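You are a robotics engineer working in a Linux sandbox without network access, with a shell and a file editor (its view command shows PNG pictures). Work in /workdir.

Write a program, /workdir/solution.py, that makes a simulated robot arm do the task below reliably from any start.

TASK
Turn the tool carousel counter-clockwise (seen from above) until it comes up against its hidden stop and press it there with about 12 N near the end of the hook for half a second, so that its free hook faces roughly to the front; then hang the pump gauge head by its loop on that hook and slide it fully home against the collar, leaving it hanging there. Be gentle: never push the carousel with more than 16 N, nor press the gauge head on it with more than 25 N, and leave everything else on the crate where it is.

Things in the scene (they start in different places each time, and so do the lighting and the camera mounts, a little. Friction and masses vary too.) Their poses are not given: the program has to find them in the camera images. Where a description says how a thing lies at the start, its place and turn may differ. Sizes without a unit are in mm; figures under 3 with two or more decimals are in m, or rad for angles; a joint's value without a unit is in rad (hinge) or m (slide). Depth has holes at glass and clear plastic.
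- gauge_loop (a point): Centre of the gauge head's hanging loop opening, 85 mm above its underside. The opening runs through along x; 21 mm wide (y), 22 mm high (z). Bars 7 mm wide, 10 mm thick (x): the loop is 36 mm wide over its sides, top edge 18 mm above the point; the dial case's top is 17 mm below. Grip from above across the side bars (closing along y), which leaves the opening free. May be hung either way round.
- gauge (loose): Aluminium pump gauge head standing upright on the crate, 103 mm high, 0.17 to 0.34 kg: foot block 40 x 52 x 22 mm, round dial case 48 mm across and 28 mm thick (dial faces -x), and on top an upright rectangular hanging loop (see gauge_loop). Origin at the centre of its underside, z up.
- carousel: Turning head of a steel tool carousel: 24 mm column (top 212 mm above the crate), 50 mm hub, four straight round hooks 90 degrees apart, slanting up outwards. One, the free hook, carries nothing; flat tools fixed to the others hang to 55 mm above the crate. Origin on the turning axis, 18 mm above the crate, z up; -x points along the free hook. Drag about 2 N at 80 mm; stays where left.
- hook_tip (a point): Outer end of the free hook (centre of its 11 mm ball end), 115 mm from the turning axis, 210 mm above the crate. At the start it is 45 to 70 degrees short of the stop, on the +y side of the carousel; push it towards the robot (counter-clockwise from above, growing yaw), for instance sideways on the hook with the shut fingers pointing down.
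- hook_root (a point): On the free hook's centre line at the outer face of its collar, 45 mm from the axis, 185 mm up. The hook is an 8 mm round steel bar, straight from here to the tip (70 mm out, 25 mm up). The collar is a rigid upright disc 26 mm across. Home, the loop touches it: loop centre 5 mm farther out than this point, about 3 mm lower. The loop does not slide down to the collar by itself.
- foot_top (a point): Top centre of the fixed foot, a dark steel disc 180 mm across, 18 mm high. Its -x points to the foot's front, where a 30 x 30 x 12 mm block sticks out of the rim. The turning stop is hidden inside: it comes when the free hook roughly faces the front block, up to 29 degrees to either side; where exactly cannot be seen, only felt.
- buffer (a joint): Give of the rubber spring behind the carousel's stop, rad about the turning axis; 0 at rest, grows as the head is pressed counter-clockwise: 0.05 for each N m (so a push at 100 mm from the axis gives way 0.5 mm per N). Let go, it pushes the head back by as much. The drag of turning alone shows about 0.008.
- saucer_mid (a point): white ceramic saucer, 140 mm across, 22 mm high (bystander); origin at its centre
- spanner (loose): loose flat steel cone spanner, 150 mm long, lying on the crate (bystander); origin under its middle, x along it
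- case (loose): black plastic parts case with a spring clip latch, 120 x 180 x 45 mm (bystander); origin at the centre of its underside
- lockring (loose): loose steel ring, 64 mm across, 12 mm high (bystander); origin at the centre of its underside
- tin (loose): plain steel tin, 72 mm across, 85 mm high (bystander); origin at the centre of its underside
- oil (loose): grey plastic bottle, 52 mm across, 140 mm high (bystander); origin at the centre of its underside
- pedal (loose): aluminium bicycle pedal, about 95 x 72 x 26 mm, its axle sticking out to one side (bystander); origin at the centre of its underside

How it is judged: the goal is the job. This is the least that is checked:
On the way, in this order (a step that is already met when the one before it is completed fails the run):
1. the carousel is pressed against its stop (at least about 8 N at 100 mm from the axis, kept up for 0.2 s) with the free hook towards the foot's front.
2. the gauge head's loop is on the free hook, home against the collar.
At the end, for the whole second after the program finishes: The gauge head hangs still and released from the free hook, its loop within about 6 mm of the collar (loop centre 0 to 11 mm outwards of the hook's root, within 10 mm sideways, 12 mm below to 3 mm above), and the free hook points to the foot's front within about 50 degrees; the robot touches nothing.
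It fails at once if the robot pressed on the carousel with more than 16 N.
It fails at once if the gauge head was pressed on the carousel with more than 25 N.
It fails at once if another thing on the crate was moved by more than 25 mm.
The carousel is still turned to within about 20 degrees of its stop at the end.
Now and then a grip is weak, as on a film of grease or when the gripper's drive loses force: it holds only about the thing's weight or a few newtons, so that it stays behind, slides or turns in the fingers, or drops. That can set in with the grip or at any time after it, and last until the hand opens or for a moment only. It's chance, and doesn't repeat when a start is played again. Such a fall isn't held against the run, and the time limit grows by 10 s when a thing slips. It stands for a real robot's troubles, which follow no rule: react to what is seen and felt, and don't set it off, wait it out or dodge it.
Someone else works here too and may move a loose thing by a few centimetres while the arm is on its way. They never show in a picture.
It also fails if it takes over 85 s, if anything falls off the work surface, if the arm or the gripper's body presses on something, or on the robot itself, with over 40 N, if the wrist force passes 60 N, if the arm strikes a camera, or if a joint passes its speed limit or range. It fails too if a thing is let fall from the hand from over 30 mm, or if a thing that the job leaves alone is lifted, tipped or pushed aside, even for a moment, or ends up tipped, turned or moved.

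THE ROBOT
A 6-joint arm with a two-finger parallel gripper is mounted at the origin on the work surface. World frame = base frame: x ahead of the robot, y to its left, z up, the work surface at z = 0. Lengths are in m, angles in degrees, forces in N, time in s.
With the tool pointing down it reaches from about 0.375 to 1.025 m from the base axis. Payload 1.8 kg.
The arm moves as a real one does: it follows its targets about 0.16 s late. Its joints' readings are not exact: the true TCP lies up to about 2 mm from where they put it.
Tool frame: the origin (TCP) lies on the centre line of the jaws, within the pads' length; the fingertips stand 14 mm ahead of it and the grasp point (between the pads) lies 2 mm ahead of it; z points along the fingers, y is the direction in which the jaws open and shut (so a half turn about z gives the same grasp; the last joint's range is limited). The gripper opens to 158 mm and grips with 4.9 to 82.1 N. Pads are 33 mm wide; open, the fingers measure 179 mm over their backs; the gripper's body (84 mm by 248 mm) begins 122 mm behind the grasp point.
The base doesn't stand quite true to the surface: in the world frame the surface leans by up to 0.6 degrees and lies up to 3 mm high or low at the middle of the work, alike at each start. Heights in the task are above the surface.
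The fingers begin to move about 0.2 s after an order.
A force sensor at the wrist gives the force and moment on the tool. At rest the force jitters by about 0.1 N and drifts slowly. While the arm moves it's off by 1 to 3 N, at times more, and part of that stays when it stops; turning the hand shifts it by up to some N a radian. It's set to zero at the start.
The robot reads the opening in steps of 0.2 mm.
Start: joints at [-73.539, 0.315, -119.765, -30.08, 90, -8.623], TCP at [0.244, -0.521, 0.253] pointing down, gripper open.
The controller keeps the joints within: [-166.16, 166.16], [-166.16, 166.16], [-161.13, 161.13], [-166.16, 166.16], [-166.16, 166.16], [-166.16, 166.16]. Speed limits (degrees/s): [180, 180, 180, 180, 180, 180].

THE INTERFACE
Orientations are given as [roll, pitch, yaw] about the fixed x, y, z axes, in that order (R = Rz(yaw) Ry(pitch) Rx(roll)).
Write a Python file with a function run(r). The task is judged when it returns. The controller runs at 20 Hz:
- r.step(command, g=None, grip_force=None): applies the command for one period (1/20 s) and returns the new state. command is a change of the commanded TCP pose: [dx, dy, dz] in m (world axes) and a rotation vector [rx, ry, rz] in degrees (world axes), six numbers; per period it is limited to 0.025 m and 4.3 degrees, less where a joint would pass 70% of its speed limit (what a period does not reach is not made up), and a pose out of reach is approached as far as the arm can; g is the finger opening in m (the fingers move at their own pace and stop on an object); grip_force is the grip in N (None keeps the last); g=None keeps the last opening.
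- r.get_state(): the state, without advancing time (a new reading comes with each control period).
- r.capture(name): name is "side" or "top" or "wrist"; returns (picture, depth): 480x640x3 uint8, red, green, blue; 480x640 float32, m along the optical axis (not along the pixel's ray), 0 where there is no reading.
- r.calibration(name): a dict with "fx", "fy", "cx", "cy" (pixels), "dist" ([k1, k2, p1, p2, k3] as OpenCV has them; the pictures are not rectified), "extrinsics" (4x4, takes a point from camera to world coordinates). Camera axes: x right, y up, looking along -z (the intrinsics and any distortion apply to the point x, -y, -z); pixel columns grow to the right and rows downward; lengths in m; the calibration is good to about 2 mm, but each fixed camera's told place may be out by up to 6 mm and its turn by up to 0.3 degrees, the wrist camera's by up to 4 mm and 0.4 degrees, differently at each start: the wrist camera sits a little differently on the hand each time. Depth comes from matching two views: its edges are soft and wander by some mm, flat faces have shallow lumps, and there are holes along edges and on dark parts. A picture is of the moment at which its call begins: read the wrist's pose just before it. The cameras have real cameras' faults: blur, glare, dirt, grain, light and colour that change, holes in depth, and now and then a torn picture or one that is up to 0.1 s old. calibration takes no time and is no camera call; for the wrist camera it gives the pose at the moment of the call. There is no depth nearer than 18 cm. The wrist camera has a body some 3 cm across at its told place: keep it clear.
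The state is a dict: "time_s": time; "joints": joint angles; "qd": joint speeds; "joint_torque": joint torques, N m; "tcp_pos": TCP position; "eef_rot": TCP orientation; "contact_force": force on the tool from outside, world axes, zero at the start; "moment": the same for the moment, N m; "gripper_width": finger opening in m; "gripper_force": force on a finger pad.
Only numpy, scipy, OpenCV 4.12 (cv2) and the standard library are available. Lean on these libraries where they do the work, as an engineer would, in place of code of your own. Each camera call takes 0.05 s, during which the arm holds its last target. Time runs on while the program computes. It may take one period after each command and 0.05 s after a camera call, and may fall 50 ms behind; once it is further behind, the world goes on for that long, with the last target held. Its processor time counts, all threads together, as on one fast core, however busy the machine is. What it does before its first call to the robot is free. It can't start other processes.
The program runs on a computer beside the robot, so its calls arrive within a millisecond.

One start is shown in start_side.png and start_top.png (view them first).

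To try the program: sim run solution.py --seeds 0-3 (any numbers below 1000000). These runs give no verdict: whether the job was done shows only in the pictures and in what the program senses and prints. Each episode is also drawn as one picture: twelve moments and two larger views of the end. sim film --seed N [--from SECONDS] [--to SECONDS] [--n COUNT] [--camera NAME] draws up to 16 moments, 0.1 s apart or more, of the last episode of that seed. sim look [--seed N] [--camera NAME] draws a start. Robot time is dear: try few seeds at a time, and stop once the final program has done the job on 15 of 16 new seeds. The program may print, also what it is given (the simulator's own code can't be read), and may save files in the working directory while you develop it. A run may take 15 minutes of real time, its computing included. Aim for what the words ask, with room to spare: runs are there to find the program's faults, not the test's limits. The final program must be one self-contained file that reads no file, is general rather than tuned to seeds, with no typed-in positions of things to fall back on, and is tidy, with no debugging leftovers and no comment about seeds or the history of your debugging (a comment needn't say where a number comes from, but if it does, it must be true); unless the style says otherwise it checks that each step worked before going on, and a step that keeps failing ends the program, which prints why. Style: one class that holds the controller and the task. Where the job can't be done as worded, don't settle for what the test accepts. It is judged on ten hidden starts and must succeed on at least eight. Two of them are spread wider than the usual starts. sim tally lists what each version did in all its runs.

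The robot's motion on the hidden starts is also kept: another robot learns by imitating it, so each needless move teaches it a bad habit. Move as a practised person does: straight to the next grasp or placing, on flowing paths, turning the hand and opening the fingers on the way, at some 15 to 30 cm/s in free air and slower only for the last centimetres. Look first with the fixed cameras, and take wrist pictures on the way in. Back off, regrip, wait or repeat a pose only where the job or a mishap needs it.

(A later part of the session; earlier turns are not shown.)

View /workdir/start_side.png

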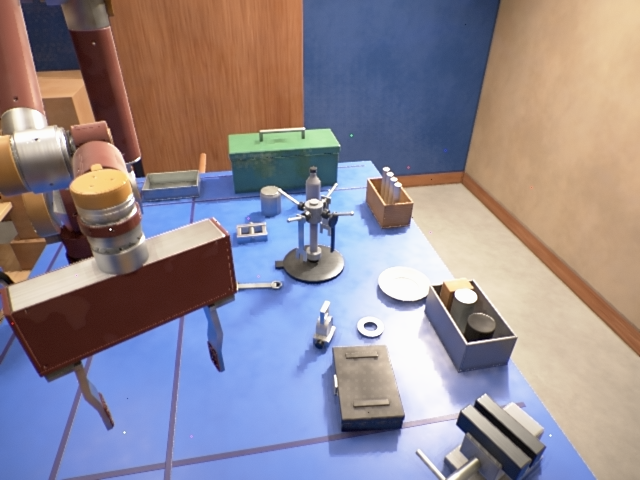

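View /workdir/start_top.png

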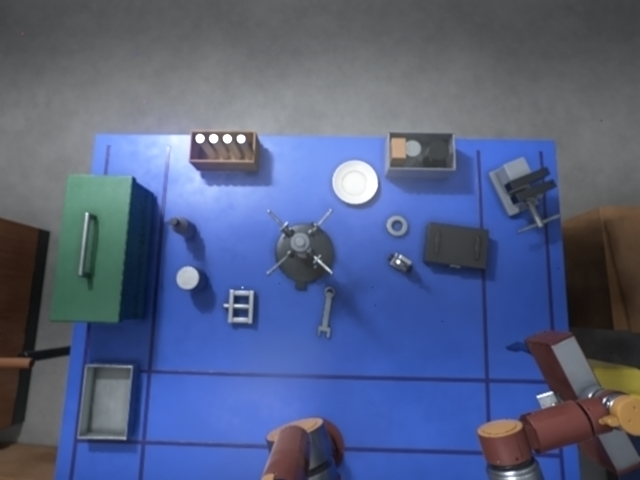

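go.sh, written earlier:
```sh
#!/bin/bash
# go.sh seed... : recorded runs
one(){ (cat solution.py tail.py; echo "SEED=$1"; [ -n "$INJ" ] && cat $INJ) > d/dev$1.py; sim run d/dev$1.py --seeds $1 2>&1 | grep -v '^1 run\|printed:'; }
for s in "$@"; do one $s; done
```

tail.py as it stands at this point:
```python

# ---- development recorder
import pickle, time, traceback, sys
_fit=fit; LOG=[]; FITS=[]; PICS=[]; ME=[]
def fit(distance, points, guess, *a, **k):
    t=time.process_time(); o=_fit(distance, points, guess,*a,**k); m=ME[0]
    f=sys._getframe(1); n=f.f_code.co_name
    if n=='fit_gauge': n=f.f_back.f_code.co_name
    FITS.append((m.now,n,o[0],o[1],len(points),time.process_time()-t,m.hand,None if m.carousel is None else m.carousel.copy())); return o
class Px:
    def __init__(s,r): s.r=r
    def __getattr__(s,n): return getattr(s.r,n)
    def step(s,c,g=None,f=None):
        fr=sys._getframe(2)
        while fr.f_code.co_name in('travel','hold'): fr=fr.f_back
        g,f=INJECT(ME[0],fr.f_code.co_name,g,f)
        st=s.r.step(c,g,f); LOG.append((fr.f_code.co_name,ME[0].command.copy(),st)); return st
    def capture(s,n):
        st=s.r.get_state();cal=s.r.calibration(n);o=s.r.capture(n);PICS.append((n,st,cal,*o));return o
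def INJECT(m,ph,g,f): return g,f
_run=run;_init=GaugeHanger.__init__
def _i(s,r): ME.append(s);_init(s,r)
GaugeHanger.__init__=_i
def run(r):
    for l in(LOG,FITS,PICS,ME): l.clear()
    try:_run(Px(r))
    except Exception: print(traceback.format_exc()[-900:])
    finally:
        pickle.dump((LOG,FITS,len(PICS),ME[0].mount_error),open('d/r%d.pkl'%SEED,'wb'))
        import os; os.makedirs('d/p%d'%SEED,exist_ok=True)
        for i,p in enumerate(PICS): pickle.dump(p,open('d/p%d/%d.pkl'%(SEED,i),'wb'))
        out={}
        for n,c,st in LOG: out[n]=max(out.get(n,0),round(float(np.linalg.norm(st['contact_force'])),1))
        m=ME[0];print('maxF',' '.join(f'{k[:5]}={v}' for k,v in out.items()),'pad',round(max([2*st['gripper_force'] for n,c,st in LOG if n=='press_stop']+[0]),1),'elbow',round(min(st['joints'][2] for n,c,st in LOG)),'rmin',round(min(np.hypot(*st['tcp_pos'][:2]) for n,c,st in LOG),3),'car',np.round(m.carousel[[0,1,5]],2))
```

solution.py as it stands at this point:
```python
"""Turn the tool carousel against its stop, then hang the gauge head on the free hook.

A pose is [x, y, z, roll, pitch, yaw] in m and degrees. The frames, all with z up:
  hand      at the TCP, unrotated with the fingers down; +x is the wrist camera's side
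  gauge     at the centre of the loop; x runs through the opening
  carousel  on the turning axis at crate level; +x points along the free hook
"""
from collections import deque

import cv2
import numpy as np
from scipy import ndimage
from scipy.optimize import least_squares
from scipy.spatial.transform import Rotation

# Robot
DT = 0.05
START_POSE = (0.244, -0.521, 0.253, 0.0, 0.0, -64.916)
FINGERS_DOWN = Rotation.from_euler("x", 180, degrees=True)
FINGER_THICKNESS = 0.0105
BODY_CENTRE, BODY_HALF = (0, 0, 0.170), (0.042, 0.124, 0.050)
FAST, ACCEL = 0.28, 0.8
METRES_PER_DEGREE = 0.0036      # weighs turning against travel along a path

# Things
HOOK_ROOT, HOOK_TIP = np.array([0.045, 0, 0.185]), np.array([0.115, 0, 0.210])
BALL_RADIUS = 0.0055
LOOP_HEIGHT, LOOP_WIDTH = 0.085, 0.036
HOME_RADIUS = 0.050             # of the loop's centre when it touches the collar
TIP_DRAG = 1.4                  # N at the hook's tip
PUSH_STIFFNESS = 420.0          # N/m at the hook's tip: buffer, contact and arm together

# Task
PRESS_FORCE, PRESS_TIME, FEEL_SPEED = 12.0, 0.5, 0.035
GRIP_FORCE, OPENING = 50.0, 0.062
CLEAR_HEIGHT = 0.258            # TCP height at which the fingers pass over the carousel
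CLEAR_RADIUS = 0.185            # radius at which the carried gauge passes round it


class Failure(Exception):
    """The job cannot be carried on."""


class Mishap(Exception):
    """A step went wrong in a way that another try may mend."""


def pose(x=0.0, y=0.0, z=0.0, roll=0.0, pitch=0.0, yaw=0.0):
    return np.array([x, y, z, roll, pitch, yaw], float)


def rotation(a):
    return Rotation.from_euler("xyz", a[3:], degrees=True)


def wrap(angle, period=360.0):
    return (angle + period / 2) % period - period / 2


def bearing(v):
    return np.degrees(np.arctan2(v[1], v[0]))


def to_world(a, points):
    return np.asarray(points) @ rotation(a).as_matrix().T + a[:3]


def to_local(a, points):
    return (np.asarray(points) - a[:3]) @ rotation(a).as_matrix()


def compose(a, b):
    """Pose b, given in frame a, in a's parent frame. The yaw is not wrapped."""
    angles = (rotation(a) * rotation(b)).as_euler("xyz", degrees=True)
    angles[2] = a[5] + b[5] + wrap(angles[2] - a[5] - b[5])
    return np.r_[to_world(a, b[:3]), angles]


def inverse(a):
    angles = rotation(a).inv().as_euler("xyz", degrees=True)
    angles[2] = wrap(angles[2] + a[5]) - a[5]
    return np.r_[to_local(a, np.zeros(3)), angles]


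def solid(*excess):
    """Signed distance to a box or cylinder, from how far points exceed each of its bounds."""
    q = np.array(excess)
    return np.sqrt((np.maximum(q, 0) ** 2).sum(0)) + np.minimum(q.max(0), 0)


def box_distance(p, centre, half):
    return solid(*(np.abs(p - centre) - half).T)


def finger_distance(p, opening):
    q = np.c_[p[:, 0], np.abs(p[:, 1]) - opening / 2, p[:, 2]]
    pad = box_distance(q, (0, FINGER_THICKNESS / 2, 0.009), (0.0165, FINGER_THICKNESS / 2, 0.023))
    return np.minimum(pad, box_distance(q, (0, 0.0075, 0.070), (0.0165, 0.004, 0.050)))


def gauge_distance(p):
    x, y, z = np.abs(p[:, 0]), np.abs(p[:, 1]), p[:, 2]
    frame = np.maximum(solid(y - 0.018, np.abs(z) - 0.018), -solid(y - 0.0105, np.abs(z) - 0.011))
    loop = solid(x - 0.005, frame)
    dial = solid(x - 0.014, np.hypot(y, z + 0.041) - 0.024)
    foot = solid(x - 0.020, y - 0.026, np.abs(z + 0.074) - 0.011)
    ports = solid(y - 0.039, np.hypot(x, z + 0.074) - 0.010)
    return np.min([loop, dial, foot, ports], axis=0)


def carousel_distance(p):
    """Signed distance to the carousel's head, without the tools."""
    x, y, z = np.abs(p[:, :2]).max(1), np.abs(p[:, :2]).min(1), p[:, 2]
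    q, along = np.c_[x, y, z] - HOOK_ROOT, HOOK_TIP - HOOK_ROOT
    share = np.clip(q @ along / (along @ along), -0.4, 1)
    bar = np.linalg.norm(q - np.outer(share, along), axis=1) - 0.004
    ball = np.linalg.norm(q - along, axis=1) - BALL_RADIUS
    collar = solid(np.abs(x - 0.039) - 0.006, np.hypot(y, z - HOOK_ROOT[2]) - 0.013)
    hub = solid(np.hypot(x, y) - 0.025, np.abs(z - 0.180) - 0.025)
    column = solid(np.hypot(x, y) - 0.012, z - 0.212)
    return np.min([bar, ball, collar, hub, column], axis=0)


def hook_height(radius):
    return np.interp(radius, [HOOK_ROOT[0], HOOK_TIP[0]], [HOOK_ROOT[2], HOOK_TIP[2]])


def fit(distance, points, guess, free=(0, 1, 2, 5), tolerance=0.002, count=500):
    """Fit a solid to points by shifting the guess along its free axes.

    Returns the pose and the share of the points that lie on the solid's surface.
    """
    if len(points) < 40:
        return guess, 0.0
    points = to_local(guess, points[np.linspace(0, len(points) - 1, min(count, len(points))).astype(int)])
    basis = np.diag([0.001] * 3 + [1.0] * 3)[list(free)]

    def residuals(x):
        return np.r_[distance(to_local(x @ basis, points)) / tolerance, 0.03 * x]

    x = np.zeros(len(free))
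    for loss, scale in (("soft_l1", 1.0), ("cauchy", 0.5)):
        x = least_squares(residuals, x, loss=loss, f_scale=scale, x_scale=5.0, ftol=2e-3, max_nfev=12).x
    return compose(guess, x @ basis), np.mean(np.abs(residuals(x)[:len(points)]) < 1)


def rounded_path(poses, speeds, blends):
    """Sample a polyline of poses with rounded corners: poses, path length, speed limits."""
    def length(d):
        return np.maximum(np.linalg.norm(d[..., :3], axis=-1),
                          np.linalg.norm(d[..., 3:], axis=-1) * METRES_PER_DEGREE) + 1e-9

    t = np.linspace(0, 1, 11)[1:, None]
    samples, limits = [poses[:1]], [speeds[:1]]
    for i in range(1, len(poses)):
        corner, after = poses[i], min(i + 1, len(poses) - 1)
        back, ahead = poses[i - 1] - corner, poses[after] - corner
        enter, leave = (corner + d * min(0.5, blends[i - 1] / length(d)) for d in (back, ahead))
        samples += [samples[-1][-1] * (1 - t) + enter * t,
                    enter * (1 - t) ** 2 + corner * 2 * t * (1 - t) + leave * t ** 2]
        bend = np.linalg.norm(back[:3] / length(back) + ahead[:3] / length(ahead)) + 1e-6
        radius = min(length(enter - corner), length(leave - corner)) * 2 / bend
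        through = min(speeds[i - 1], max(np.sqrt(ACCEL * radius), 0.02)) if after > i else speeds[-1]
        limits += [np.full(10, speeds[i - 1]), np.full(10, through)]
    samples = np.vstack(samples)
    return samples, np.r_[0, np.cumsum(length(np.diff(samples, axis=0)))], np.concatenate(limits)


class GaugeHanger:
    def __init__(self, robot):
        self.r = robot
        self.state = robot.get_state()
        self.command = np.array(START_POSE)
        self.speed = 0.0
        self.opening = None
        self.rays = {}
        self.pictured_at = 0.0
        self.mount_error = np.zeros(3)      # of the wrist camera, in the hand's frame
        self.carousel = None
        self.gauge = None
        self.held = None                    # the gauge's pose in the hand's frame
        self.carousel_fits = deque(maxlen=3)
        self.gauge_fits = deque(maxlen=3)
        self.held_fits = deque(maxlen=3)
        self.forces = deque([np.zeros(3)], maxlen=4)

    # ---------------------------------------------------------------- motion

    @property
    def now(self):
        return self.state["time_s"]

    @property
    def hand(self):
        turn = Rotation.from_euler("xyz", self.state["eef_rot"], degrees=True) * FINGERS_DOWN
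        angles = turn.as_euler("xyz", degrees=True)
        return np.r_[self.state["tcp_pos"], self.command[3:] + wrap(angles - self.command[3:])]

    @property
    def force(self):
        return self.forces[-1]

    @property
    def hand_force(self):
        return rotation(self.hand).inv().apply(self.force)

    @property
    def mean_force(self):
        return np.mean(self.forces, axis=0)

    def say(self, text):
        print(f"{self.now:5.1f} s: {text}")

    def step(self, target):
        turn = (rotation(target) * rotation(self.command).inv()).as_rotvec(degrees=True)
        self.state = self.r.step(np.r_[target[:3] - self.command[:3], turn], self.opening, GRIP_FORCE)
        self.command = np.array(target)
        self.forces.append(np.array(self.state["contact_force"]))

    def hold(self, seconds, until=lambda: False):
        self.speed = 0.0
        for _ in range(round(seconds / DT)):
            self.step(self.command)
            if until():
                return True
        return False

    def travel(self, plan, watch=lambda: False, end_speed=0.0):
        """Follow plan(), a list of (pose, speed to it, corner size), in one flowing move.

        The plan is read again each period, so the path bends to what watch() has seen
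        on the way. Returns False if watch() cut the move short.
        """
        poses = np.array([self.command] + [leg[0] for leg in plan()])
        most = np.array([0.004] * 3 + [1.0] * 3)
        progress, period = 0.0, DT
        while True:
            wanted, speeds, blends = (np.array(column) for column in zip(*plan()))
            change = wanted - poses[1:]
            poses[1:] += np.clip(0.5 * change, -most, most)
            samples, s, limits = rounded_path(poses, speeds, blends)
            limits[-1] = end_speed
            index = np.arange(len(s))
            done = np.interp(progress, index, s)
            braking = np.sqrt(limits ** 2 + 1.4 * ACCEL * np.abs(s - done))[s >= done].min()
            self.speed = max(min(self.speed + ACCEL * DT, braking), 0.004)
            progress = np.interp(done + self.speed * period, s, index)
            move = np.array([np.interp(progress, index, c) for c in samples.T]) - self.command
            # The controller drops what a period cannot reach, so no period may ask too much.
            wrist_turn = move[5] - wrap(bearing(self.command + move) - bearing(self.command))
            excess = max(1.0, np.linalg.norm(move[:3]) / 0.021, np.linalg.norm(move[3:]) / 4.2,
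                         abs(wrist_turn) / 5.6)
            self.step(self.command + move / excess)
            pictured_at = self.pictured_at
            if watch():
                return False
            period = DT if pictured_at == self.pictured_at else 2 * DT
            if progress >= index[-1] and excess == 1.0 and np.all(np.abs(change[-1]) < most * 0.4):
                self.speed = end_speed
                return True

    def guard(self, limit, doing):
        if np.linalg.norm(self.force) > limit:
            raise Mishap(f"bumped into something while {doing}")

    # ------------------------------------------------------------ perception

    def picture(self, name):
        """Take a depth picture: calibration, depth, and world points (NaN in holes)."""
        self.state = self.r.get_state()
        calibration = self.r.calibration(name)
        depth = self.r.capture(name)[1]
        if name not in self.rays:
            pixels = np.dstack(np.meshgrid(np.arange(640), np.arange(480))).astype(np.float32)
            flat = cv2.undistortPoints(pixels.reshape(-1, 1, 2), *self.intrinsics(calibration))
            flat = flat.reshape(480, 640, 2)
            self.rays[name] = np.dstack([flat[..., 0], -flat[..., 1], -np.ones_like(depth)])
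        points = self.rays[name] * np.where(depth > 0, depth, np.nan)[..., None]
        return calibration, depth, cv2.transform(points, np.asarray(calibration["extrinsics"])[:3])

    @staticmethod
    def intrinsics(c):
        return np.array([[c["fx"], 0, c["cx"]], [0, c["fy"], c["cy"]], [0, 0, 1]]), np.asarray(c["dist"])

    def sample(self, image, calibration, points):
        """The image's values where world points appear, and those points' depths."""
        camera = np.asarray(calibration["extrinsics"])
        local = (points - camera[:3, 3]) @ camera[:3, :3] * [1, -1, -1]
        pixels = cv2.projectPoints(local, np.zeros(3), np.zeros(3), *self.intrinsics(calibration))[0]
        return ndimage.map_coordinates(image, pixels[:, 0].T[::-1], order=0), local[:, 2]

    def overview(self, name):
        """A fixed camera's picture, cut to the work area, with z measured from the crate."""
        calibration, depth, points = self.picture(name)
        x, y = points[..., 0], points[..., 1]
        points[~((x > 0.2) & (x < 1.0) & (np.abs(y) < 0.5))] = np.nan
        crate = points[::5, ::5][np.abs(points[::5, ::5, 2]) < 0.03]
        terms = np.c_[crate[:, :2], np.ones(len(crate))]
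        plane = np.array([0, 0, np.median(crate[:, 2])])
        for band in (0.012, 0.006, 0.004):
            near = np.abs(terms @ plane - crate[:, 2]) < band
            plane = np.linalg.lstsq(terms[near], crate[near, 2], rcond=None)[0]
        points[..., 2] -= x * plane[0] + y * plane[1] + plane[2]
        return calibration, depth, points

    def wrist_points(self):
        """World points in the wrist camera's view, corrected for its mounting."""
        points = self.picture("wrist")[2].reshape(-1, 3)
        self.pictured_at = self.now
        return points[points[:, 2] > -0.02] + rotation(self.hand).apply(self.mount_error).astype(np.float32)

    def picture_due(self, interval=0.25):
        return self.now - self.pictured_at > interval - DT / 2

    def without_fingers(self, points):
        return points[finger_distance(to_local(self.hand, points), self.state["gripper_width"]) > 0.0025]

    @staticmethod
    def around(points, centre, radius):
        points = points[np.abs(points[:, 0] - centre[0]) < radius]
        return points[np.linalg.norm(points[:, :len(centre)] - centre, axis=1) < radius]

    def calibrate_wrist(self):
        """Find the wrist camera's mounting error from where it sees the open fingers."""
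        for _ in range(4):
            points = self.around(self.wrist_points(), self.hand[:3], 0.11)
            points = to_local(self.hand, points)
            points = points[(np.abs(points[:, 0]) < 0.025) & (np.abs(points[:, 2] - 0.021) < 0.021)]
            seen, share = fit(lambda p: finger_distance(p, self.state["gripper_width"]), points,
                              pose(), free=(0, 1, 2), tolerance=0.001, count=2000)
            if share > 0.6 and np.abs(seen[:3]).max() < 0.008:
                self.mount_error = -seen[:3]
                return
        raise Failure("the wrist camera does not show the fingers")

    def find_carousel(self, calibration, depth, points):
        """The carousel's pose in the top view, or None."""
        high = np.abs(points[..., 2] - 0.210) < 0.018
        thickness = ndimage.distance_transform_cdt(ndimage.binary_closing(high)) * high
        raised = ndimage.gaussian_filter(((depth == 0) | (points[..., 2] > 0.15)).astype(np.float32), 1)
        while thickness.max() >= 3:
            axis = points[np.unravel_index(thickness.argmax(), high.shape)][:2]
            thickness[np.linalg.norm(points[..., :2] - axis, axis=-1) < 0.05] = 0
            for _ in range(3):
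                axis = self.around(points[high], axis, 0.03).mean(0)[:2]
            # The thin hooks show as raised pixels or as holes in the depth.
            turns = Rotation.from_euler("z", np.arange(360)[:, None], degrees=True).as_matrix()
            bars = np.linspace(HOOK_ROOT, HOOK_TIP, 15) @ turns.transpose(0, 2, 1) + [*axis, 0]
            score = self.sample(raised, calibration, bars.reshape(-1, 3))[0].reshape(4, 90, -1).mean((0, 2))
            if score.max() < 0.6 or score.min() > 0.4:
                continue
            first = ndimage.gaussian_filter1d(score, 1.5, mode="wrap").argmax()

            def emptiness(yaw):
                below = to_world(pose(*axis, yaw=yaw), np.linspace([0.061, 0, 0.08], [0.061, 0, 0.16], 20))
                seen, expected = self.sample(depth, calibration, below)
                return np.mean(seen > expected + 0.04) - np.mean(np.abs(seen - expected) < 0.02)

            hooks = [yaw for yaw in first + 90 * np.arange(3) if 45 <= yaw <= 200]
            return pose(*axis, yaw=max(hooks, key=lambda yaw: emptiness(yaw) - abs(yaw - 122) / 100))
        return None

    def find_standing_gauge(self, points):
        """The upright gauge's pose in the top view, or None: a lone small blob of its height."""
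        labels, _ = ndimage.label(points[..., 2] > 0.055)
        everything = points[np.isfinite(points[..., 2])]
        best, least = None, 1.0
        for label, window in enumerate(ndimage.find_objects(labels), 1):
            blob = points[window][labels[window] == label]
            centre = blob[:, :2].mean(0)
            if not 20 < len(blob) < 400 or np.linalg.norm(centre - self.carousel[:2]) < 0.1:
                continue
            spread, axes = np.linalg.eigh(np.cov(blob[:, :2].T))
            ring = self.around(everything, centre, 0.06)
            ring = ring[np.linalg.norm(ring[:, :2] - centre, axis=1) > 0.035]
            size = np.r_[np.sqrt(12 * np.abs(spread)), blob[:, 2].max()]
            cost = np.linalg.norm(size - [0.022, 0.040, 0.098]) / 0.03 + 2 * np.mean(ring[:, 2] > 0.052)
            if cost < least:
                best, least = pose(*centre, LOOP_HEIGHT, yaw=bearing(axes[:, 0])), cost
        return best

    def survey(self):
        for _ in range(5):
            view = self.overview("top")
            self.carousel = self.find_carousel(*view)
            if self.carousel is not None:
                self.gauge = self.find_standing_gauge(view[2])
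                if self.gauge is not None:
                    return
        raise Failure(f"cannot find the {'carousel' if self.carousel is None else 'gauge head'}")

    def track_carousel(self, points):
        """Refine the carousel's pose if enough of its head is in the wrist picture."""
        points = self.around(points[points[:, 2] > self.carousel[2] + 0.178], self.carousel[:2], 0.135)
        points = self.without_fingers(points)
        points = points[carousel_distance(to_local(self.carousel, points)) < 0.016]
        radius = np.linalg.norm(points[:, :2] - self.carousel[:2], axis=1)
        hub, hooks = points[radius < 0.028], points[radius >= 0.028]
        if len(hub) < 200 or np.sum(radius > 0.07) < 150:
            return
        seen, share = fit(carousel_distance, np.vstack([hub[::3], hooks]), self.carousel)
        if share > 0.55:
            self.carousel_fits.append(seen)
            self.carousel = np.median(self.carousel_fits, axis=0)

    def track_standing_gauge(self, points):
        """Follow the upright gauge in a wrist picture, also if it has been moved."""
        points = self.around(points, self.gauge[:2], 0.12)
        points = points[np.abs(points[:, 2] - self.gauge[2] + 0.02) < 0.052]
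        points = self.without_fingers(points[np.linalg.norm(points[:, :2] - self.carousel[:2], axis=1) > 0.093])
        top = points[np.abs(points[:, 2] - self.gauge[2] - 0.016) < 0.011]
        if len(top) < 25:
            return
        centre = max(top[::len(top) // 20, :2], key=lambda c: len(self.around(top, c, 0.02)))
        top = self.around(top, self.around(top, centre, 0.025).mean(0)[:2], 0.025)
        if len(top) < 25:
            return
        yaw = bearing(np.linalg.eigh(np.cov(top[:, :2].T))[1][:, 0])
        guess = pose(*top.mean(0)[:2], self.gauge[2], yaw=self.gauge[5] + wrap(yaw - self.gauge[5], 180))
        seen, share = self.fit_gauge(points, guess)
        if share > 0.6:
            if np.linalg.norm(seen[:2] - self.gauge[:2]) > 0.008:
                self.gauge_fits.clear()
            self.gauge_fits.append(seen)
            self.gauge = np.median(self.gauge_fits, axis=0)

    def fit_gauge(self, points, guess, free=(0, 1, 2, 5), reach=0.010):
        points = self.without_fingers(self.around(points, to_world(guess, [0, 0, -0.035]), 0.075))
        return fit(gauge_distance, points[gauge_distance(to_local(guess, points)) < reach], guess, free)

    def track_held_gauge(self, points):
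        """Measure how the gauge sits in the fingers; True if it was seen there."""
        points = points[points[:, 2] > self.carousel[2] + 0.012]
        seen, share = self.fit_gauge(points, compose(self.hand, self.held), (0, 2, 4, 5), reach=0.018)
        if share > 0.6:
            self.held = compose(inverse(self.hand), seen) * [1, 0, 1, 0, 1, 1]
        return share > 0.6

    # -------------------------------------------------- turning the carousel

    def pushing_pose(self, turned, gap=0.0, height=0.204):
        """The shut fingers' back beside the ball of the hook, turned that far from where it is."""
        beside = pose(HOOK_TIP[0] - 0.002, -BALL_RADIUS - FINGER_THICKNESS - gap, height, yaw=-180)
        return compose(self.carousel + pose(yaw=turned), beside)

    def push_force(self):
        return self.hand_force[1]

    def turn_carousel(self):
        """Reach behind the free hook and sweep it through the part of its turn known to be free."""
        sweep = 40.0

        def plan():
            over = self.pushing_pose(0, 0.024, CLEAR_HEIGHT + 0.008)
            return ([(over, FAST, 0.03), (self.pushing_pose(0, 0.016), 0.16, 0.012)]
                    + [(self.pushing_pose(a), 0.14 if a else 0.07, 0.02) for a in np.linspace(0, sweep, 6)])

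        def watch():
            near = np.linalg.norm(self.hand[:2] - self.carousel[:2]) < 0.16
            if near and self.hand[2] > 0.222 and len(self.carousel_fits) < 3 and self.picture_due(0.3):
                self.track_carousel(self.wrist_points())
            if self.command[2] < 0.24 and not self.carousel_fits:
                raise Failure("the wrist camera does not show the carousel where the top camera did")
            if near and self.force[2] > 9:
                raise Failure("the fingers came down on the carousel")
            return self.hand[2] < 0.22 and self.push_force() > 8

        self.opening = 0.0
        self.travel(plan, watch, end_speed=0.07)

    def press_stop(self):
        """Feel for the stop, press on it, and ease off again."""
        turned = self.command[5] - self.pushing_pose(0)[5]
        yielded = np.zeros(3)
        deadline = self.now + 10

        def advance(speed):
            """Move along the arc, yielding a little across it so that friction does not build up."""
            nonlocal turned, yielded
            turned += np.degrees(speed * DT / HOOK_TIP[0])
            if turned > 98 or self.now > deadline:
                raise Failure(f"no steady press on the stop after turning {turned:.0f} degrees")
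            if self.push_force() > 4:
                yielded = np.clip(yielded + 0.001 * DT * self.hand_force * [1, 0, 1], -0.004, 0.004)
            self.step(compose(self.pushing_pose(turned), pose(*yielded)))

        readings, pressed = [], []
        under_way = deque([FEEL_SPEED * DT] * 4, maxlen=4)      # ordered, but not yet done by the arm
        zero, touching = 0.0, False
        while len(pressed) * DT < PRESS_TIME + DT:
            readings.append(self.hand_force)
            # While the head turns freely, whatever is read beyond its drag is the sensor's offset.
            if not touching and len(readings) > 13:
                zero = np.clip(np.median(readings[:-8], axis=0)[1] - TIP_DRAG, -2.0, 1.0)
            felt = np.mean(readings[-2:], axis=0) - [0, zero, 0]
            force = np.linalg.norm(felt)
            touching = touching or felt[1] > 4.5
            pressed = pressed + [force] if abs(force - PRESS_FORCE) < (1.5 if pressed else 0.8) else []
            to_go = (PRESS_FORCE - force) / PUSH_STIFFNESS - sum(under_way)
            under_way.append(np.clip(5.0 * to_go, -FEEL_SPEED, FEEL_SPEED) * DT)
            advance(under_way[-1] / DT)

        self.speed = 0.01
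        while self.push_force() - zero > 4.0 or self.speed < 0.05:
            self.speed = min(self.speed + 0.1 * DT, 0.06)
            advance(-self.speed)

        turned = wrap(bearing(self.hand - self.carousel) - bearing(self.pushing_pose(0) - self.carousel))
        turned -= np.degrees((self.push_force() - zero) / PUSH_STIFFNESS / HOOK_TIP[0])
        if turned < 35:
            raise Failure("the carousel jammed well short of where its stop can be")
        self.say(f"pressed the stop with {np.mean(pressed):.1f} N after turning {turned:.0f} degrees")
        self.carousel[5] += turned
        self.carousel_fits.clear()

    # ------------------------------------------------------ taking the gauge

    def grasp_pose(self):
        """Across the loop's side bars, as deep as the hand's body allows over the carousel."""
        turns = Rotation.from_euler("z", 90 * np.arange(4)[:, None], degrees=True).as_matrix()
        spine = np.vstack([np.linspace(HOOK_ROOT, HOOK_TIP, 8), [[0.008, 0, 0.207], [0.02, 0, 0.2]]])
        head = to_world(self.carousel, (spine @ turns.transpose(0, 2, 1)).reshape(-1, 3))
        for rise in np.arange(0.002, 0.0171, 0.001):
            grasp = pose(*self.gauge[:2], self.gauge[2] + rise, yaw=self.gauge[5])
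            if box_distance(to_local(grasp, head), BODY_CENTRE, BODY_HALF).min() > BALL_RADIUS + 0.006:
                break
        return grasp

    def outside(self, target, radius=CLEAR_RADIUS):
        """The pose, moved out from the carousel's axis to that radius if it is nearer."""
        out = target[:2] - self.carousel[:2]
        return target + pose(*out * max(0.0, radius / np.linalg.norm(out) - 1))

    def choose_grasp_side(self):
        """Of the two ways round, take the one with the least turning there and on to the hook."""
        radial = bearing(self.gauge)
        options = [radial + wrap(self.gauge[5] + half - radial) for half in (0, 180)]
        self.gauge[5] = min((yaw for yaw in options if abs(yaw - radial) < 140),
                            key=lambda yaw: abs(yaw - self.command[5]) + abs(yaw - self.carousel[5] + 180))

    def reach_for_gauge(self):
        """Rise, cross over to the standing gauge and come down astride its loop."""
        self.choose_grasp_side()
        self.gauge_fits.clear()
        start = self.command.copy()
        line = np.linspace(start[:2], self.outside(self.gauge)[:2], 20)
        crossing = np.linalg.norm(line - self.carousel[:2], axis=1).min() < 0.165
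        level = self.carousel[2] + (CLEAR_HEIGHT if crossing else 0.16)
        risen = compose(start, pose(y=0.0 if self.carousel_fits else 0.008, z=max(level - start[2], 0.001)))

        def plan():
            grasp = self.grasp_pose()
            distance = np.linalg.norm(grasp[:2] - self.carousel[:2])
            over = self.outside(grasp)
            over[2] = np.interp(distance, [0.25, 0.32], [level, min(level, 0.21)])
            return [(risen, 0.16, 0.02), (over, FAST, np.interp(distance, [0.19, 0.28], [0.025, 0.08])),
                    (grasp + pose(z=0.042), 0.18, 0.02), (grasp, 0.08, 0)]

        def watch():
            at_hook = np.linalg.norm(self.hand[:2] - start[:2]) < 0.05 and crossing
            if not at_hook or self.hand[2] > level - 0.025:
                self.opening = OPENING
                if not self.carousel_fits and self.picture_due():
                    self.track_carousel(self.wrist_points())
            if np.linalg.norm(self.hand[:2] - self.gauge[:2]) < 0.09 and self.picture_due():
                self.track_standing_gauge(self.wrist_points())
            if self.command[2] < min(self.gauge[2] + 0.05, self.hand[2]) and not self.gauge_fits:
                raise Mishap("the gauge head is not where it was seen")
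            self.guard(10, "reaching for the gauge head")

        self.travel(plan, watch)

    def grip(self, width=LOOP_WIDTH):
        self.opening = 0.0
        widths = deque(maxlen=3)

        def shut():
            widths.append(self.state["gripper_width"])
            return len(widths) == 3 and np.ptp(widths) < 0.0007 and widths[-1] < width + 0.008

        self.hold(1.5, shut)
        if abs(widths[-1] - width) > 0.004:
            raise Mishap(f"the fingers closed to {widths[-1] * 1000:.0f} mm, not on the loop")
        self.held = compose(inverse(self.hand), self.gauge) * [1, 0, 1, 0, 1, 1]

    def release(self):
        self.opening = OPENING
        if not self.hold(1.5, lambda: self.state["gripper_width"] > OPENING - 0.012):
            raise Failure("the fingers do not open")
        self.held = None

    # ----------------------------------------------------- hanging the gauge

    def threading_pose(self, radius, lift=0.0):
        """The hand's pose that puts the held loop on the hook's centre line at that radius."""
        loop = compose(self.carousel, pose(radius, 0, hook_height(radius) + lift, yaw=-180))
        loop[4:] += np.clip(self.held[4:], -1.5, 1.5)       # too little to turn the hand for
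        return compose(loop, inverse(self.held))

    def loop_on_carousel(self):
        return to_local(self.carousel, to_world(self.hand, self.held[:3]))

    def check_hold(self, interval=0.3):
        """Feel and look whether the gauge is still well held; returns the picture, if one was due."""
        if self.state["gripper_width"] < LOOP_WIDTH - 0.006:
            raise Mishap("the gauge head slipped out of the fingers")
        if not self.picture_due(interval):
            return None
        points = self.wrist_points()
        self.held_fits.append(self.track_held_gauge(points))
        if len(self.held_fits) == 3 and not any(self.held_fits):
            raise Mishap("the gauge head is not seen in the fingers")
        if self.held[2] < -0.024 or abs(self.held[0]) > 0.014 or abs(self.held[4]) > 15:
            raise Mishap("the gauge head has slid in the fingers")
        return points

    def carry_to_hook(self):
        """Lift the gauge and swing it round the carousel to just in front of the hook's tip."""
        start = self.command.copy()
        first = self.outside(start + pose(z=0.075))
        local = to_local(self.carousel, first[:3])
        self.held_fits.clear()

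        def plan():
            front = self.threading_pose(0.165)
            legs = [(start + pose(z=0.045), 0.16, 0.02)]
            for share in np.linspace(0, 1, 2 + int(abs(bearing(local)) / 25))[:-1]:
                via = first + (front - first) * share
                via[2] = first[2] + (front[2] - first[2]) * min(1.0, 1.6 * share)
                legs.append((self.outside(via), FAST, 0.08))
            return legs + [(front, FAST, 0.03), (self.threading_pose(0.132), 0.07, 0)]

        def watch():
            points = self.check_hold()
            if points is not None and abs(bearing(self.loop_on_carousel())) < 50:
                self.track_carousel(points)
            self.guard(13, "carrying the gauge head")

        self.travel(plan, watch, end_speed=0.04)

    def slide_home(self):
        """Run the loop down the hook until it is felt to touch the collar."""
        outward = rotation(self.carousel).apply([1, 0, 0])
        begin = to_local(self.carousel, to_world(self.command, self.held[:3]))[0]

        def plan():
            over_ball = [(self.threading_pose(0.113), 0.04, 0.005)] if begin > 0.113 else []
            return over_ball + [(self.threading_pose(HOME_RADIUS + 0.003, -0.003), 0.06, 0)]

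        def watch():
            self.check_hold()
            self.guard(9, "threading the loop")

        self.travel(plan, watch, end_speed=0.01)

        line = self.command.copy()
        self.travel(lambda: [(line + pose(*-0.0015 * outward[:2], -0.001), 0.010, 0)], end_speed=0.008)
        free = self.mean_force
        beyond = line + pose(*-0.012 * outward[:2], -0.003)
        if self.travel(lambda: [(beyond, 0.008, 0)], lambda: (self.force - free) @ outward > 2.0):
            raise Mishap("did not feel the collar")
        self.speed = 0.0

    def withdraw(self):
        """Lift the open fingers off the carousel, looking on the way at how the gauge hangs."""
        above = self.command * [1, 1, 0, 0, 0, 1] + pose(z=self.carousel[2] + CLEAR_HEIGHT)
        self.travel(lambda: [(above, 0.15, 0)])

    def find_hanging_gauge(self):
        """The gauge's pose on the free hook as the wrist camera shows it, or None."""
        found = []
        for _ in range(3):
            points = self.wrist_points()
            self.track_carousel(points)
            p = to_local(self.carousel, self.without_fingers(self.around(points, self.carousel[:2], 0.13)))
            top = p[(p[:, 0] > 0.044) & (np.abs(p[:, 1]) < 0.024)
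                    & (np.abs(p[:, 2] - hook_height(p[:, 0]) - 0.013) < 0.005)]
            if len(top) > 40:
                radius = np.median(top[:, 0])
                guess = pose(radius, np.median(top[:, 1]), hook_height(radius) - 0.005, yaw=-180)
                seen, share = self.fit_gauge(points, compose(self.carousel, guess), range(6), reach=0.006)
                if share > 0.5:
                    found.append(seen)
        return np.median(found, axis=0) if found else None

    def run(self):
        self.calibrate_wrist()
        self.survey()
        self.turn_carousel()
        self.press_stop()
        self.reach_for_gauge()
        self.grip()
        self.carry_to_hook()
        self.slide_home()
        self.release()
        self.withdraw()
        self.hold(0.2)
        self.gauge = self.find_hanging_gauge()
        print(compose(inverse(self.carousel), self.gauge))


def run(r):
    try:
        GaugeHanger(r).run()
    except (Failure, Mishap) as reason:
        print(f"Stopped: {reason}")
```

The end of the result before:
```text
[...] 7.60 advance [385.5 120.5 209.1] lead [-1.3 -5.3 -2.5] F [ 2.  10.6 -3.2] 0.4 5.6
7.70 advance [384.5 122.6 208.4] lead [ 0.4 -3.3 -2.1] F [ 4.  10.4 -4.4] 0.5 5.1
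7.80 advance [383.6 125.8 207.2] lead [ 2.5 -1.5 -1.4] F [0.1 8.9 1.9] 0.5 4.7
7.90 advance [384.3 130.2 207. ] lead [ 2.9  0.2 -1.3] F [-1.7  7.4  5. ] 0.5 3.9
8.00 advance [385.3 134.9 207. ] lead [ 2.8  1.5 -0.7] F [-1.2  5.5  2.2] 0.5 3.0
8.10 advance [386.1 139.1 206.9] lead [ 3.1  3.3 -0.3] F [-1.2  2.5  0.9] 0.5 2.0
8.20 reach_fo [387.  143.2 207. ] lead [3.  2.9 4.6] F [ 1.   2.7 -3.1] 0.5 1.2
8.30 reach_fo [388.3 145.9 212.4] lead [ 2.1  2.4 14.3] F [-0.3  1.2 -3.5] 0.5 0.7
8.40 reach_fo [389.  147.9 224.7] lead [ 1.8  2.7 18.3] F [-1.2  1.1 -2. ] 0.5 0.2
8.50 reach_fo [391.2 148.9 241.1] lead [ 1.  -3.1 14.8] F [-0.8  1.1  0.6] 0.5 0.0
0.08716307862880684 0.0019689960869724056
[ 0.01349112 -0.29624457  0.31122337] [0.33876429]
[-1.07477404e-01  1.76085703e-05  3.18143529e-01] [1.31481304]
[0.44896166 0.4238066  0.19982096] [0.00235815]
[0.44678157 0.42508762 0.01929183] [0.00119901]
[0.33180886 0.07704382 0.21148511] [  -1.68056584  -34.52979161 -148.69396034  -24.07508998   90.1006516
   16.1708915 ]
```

```bash
cd /workdir; cat > ed.py <<'E'
s=open('solution.py').read()
def rep(a,b):
    global s
    assert a in s,a
    s=s.replace(a,b)
def between(a,b,new):
    global s
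    i=s.index(a);j=s.index(b,i) if b else len(s);s=s[:i]+new+s[j:]
def save(): open('solution.py','w').write(s)
E
python3 - <<'E'
from ed import *
rep("calibration, depth, and world points","calibration, colours, depth, and world points")
rep("Take a depth picture","Take a picture")
rep("depth = self.r.capture(name)[1]","colours, depth = self.r.capture(name)")
rep("return calibration, depth, cv2.transform","return calibration, colours, depth, cv2.transform")
rep("calibration, depth, points = self.picture(name)","calibration, colours, depth, points = self.picture(name)")
rep("        return calibration, depth, points\n","        return calibration, colours, depth, points\n")
rep('self.picture("wrist")[2]','self.picture("wrist")[3]')
between("    def survey","    def track_carousel",'''    def survey(self):
        for _ in range(5):
            calibration, colours, depth, points = self.overview("top")
            self.carousel = self.find_carousel(calibration, depth, points)
            self.gauge = None if self.carousel is None else self.find_standing_gauge(points)
            if self.gauge is not None:
                return self.map_crate(colours, points)
        raise Failure(f"cannot find the {'carousel' if self.carousel is None else 'gauge head'}")

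    def map_crate(self, colours, points):
        """Record where the other things are, in case the gauge must be found again or put down."""
        edges = cv2.Canny(cv2.GaussianBlur(colours, (3, 3), 0), 90, 160) > 0
        keep = (points[..., 2] < 0.15) & (np.linalg.norm(points[..., :2] - self.gauge[:2], axis=-1) > 0.052)
        keep &= np.linalg.norm(points[..., :2] - self.carousel[:2], axis=-1) > 0.125
        heights = np.where(np.linalg.norm(MAP_XY - self.carousel[:2], axis=-1) < 0.1, FOOT_HEIGHT, 0.0)
        np.maximum.at(heights, map_cells(points[keep]), points[keep][:, 2])
        self.known_heights = ndimage.maximum_filter(heights, 5)
        self.bare = heights < 0.008
        self.bare[map_cells(points[keep & edges])] = False

''')
rep("class Failure(","""# Map of the crate
MAP_CELL = 0.005
MAP_XY = np.moveaxis(np.mgrid[0.2:1.0:MAP_CELL, -0.5:0.5:MAP_CELL], 0, -1)


class Failure(""")
rep("round it\n\n\n# Map","round it\n\n# Map")
rep("BALL_RADIUS = 0.0055","BALL_RADIUS, FOOT_HEIGHT = 0.0055, 0.018")
rep("def fit(distance",'''def map_cells(points):
    cells = np.rint((points[:, :2] - MAP_XY[0, 0]) / MAP_CELL).astype(int)
    return tuple(np.clip(cells, 0, np.array(MAP_XY.shape[:2]) - 1).T)


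def fit(distance''')
rep("        self.opening = None\n","        self.opening, self.grip_force = None, GRIP_FORCE\n")
rep("self.opening, GRIP_FORCE)","self.opening, self.grip_force)")
rep("        self.gauge = None\n","        self.stop_yaw = None\n        self.known_heights = self.bare = None\n        self.gauge = None\n")
rep("        self.carousel_fits = deque","        self.gripped = None                 # the same, as it was when the fingers shut\n        self.carousel_fits = deque")
rep("        self.carousel[5] += turned\n","        self.carousel[5] += turned\n        self.stop_yaw = self.carousel[5]\n")
rep("        self.held = compose(inverse(self.hand), self.gauge) * [1, 0, 1, 0, 1, 1]\n","        self.held = self.gripped = compose(inverse(self.hand), self.gauge) * [1, 0, 1, 1, 1, 1]\n        self.held_fits.clear()\n")
rep("first[:3])\n        self.held_fits.clear()\n","first[:3])\n")
rep("        self.opening = OPENING\n        if not self.hold","        self.opening, self.grip_force = OPENING, GRIP_FORCE\n        if not self.hold")
between("        if len(self.held_fits) == 3","    def carry_to_hook",'''        if self.has_slid():
            raise Mishap("the gauge head has slid in the fingers")
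        return points

    def has_slid(self):
        shift = self.held - self.gripped
        unseen = len(self.held_fits) == 3 and not any(self.held_fits)
        return unseen or np.linalg.norm(shift[:3]) > 0.005 or abs(shift[4]) > 10

''')
between("    def run(self)",None,'''    def is_home(self):
        loop = to_local(self.carousel, self.gauge[:3])
        return loop[0] < HOME_RADIUS + 0.0035 and abs(loop[1]) < 0.008 and abs(loop[2] - 0.181) < 0.005

    # ------------------------------------------------------- after a mishap

    def bare_spot(self):
        """The nearest place on the crate with room to stand the gauge and take it again."""
        room = ndimage.distance_transform_edt(self.bare) * MAP_CELL
        reach = np.linalg.norm(MAP_XY, axis=-1)
        spots = MAP_XY[(room > 0.055) & (reach > 0.42) & (reach < 0.8)
                       & (np.linalg.norm(MAP_XY - self.carousel[:2], axis=-1) > CLEAR_RADIUS)]
        if not len(spots):
            raise Failure("there is no room to put the gauge head down")
        return spots[np.linalg.norm(spots - self.hand[:2], axis=1).argmin()]

    def set_down(self):
        """Stand a badly held gauge on the crate, unless it is lost on the way."""
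        start = self.command.copy()
        loop = compose(self.hand, self.held)
        low = loop[2] < self.gauge[2] + 0.06
        spot = self.gauge[:2] if low else self.bare_spot()
        self.gauge = pose(*spot, self.gauge[2], yaw=loop[5])

        def plan():
            down = compose(self.gauge, inverse(self.held))
            down[3:5] = np.clip(down[3:5], -20, 20)
            over = down + pose(z=np.clip(start[2] - down[2], 0.01, 0.06))
            return [(over, 0.2, 0.02), (down + pose(z=0.006), 0.15, 0), (down - pose(z=0.001), 0.03, 0)]

        def watch():
            if self.picture_due():
                self.track_held_gauge(self.wrist_points())
            return self.state["gripper_width"] < LOOP_WIDTH - 0.006 or self.mean_force[2] > 1.5

        self.travel(plan, watch)

    def back_off_hook(self):
        radius = to_local(self.carousel, to_world(self.command, self.held[:3]))[0]
        clear = self.command + pose(*rotation(self.carousel).apply([max(0.145 - radius, 0.001), 0, 0]))
        self.travel(lambda: [(clear, 0.06, 0)])
        for _ in range(2):
            self.hold(0.1)
            points = self.wrist_points()
            self.track_carousel(points)
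            self.held_fits.append(self.track_held_gauge(points))

    def new_things(self, points):
        """Clusters of points (z from the crate) where nothing was at the start, largest first."""
        points = points[(points[:, 2] > 0.007) & (points[:, 2] < 0.125)]
        points = points[(np.abs(points[:, :2] - MAP_XY.mean((0, 1))) < [0.38, 0.48]).all(1)]
        radius = np.linalg.norm(points[:, :2] - self.carousel[:2], axis=1)
        points = points[(points[:, 2] > self.known_heights[map_cells(points)] + 0.005)
                        & (radius > np.where(points[:, 2] < 0.052, 0.03, 0.075))]
        cells = map_cells(points)
        filled = np.zeros(MAP_XY.shape[:2], bool)
        filled[cells] = True
        labels = ndimage.label(ndimage.binary_opening(filled, np.ones((4, 4))))[0]
        area = np.bincount(labels.ravel())
        labels = ndimage.maximum_filter(labels, 13)[cells]
        clusters = [points[labels == label] for label in 1 + np.argsort(-area[1:]) if area[label] < 400]
        return [cluster for cluster in clusters if np.sum(cluster[:, 2] > 0.02) > 40]

    def fit_loose_gauge(self, points):
        """Try the ways the gauge can stand or lie on a cluster of wrist points."""
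        top = np.percentile(points[:, 2], 98)
        axis = bearing(np.linalg.eigh(np.cov(points[:, :2].T))[1][:, 0])
        ways = [pose(z=top - 0.018), pose(0.045, 0, top - 0.03, pitch=97), pose(0, -0.045, top - 0.055, roll=104)]
        guesses = [compose(pose(*points.mean(0)[:2], yaw=axis + turn), way)
                   for way in ways for turn in range(0, 360, 45)]
        rough = [fit(gauge_distance, points, guess, range(6), 0.003, 200) for guess in guesses]
        return fit(gauge_distance, points, max(rough, key=lambda result: result[1])[0], range(6))

    def find_fallen_gauge(self):
        for camera in ("top", "side", None):
            crate = [0, 0, self.carousel[2]]
            nearby = self.around(self.wrist_points(), self.hand[:2], 0.25)
            for cluster in self.new_things(nearby - crate)[:2]:
                seen, share = self.fit_loose_gauge(cluster + crate)
                if share > 0.72:
                    return seen
            if camera:
                clusters = self.new_things(self.overview(camera)[3].reshape(-1, 3))
                place = clusters[0].mean(0)[:2] if clusters else self.command[:2] - [0, 0.12]
                view = pose(*place, self.carousel[2] + CLEAR_HEIGHT, yaw=bearing(place))
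                view[:2] *= max(1.0, 0.36 / np.linalg.norm(place))
                self.travel(lambda: [(view, FAST, 0)])
                self.hold(0.3)
        raise Mishap("cannot see where the gauge head has fallen")

    def stand_gauge_up(self):
        raise Failure("lying %s" % self.gauge)

    def recover(self):
        """Get back to a known state; returns where the gauge is: "hand", "hook" or "crate"."""
        self.hold(0.1)
        if self.held is not None and self.state["gripper_width"] > LOOP_WIDTH - 0.006:
            loop = self.loop_on_carousel()
            at_hook = 0 < loop[0] < 0.15 and np.hypot(loop[1], loop[2] - hook_height(loop[0])) < 0.025
            if not (at_hook and loop[0] < 0.108):
                if at_hook:
                    self.back_off_hook()
                    if not self.has_slid():
                        return "hand"
                self.set_down()
        self.release()

        if self.hand[2] < self.carousel[2] + 0.17:
            self.gauge_fits.clear()
            for _ in range(2):
                self.hold(0.15)
                self.track_standing_gauge(self.wrist_points())
            if len(self.gauge_fits) == 2:
                return "crate"
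        self.withdraw()
        self.gauge = self.find_hanging_gauge()
        if self.gauge is not None:
            return "hook"
        self.gauge = self.find_fallen_gauge()
        if rotation(self.gauge).apply([0, 0, 1])[2] < 0.95:
            self.stand_gauge_up()
        self.gauge[3:5] = 0
        return "crate"

    # ---------------------------------------------------------------- the job

    def regrasp(self):
        """Come down astride the loop from close by."""
        grasp = self.grasp_pose()
        over = grasp + pose(z=max(0.001, min(self.command[2] - grasp[2], 0.05)))
        self.travel(lambda: [(over, 0.15, 0.01), (grasp, 0.08, 0)],
                    lambda: self.guard(9, "reaching for the loop"))

    def hang_gauge(self):
        for attempt in range(ATTEMPTS):
            try:
                place = self.recover() if attempt else "crate"
                if place == "hook" and self.is_home():
                    return
                if place != "hand":
                    close_by = np.linalg.norm(self.hand[:2] - self.gauge[:2]) < 0.02 and self.hand[2] < 0.18
                    if place == "hook" or close_by:
                        self.regrasp()
                    else:
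                        self.reach_for_gauge()
                    self.grip()
                if place == "crate":
                    self.carry_to_hook()
                self.slide_home()
                self.release()
                self.withdraw()
                self.gauge = self.find_hanging_gauge()
                if self.gauge is None or not self.is_home():
                    raise Mishap("the gauge head does not hang against the collar")
                return
            except Mishap as mishap:
                self.say(mishap)
        raise Failure(f"the gauge head is not hung after {ATTEMPTS} tries")

    def run(self):
        try:
            self.calibrate_wrist()
            self.survey()
            self.turn_carousel()
            self.press_stop()
            self.hang_gauge()
            if self.stop_yaw - self.carousel[5] > 15:
                raise Failure("the gauge head hangs, but the carousel has turned back from its stop")
            gap = to_local(self.carousel, self.gauge[:3])[0] - HOME_RADIUS
            self.say(f"done: the loop hangs {max(gap, 0) * 1000:.1f} mm from the collar")
        except Failure as reason:
            self.say(f"stopped: {reason}")


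def run(r):
    GaugeHanger(r).run()
''')
rep("# Task\n","# Task\nATTEMPTS = 6\n")
rep("Lift the open fingers off the carousel, looking on the way at how the gauge hangs.","Lift the open fingers clear of everything.")
rep("        self.travel(lambda: [(above, 0.15, 0)])\n","        self.travel(lambda: [(above, 0.16, 0)])\n        self.hold(0.1)\n")
save()
E
sed -i "s/if n=='press_stop'/if n=='advance'/; s/np.round(m.carousel\[\[0,1,5\]\],2))/np.round(m.carousel[[0,1,5]],2).tolist(),'stop',round(m.stop_yaw or 0,1),'loop',None if m.gauge is None else np.round(to_local(m.carousel,m.gauge[:3])*1000,1).tolist())/" tail.py; sed -i "s/printed:'/printed:\\\\|drawn'/" go.sh; ./go.sh 1 3 7 8 9 10 11 12 | cut -c1-260 | sed 's/(forces smoothed.*limit)//'
```

```text
seed 1: ran (20.75 s, 0.15 s of it while the program computed)
  peaks : {'wrist_N': 11.99, 'joint_speed': 0.49}
      8.8 s: pressed the stop with 11.6 N after turning 58 degrees
     12.1 s: the gauge head has slid in the fingers
     19.3 s: done: the loop hangs 3.0 mm from the collar
    maxF turn_=5.0 advan=13.2 reach=5.2 grip=3.8 carry=7.7 recov=3.6 relea=9.6 regra=2.4 slide=4.6 withd=2.5 pad 12.0 elbow -144 rmin 0.456 car [0.69, 0.17, 180.09] stop 181.6 loop [53.0, -1.6, 180.2]
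seed 3: ran (18.27 s, 0.17 s of it while the program computed)
  peaks : {'wrist_N': 11.92, 'joint_speed': 0.33}; upsets: ['gauge was moved 25 mm at 9.8 s']
      8.8 s: pressed the stop with 11.2 N after turning 67 degrees
     16.9 s: done: the loop hangs 0.9 mm from the collar
    maxF turn_=7.8 advan=12.3 reach=4.8 grip=2.9 carry=7.7 slide=4.4 relea=10.9 withd=2.6 pad 11.8 elbow -144 rmin 0.39 car [0.53, 0.12, 203.85] stop 204.4 loop [50.9, -0.1, 180.9]
seed 7: ran (17.34 s, 0.09 s of it while the program computed)
  peaks : {'wrist_N': 12.13, 'joint_speed': 0.27}
      8.2 s: pressed the stop with 11.7 N after turning 52 degrees
     16.0 s: done: the loop hangs 0.4 mm from the collar
    maxF turn_=5.8 advan=12.8 reach=4.8 grip=3.8 carry=6.1 slide=3.5 relea=10.2 withd=2.9 pad 11.9 elbow -136 rmin 0.43 car [0.63, 0.12, 195.59] stop 197.0 loop [50.4, 0.5, 181.5]
seed 8: ran (18.54 s, 0.14 s of it while the program computed)
  peaks : {'wrist_N': 12.3, 'joint_speed': 0.56}; upsets: ['gauge was moved 16 mm at 10.8 s']
      8.8 s: pressed the stop with 11.3 N after turning 67 degrees
     17.1 s: done: the loop hangs 1.3 mm from the collar
    maxF turn_=6.2 advan=13.8 reach=5.4 grip=4.7 carry=9.0 slide=4.5 relea=3.2 withd=2.6 pad 11.7 elbow -143 rmin 0.406 car [0.56, 0.12, 175.98] stop 176.1 loop [51.3, -0.8, 180.6]
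seed 9: ran (18.06 s, 0.16 s of it while the program computed)
  peaks : {'wrist_N': 11.63, 'joint_speed': 0.52}; upsets: ['gauge was moved 22 mm at 10.5 s']
      8.8 s: pressed the stop with 11.5 N after turning 69 degrees
     16.6 s: done: the loop hangs 2.2 mm from the collar
    maxF turn_=5.3 advan=12.2 reach=5.2 grip=3.4 carry=7.9 slide=4.8 relea=6.0 withd=3.0 pad 11.5 elbow -141 rmin 0.413 car [0.56, 0.08, 207.24] stop 207.9 loop [52.2, 1.1, 180.3]
seed 10: ran (17.53 s, 0.08 s of it while the program computed)
  peaks : {'wrist_N': 11.71, 'joint_speed': 0.3}
      8.4 s: pressed the stop with 11.5 N after turning 59 degrees
     16.2 s: done: the loop hangs 1.3 mm from the collar
    maxF turn_=4.6 advan=11.7 reach=5.4 grip=2.8 carry=9.3 slide=4.5 relea=8.7 withd=3.0 pad 11.6 elbow -137 rmin 0.433 car [0.61, 0.08, 195.78] stop 195.9 loop [51.3, -0.6, 181.1]
seed 11: ran (18.35 s, 0.1 s of it while the program computed)
  peaks : {'wrist_N': 12.18, 'joint_speed': 0.31}
      7.5 s: pressed the stop with 11.7 N after turning 48 degrees
     17.0 s: done: the loop hangs 0.4 mm from the collar
    maxF turn_=5.6 advan=12.6 reach=7.3 grip=0.6 carry=8.0 slide=4.3 relea=10.8 withd=2.4 pad 12.2 elbow -151 rmin 0.304 car [0.48, -0.0, 153.55] stop 154.2 loop [50.4, 0.7, 180.5]
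seed 12: ran (19.08 s, 0.08 s of it while the program computed)
  peaks : {'wrist_N': 11.5, 'joint_speed': 0.28}
      8.3 s: pressed the stop with 11.2 N after turning 50 degrees
     17.7 s: done: the loop hangs 2.0 mm from the collar
    maxF turn_=5.5 advan=11.8 reach=6.2 grip=3.9 carry=9.7 slide=4.2 relea=5.4 withd=2.3 pad 11.4 elbow -135 rmin 0.436 car [0.62, 0.22, 154.28] stop 155.8 loop [52.0, -0.1, 180.4]
```

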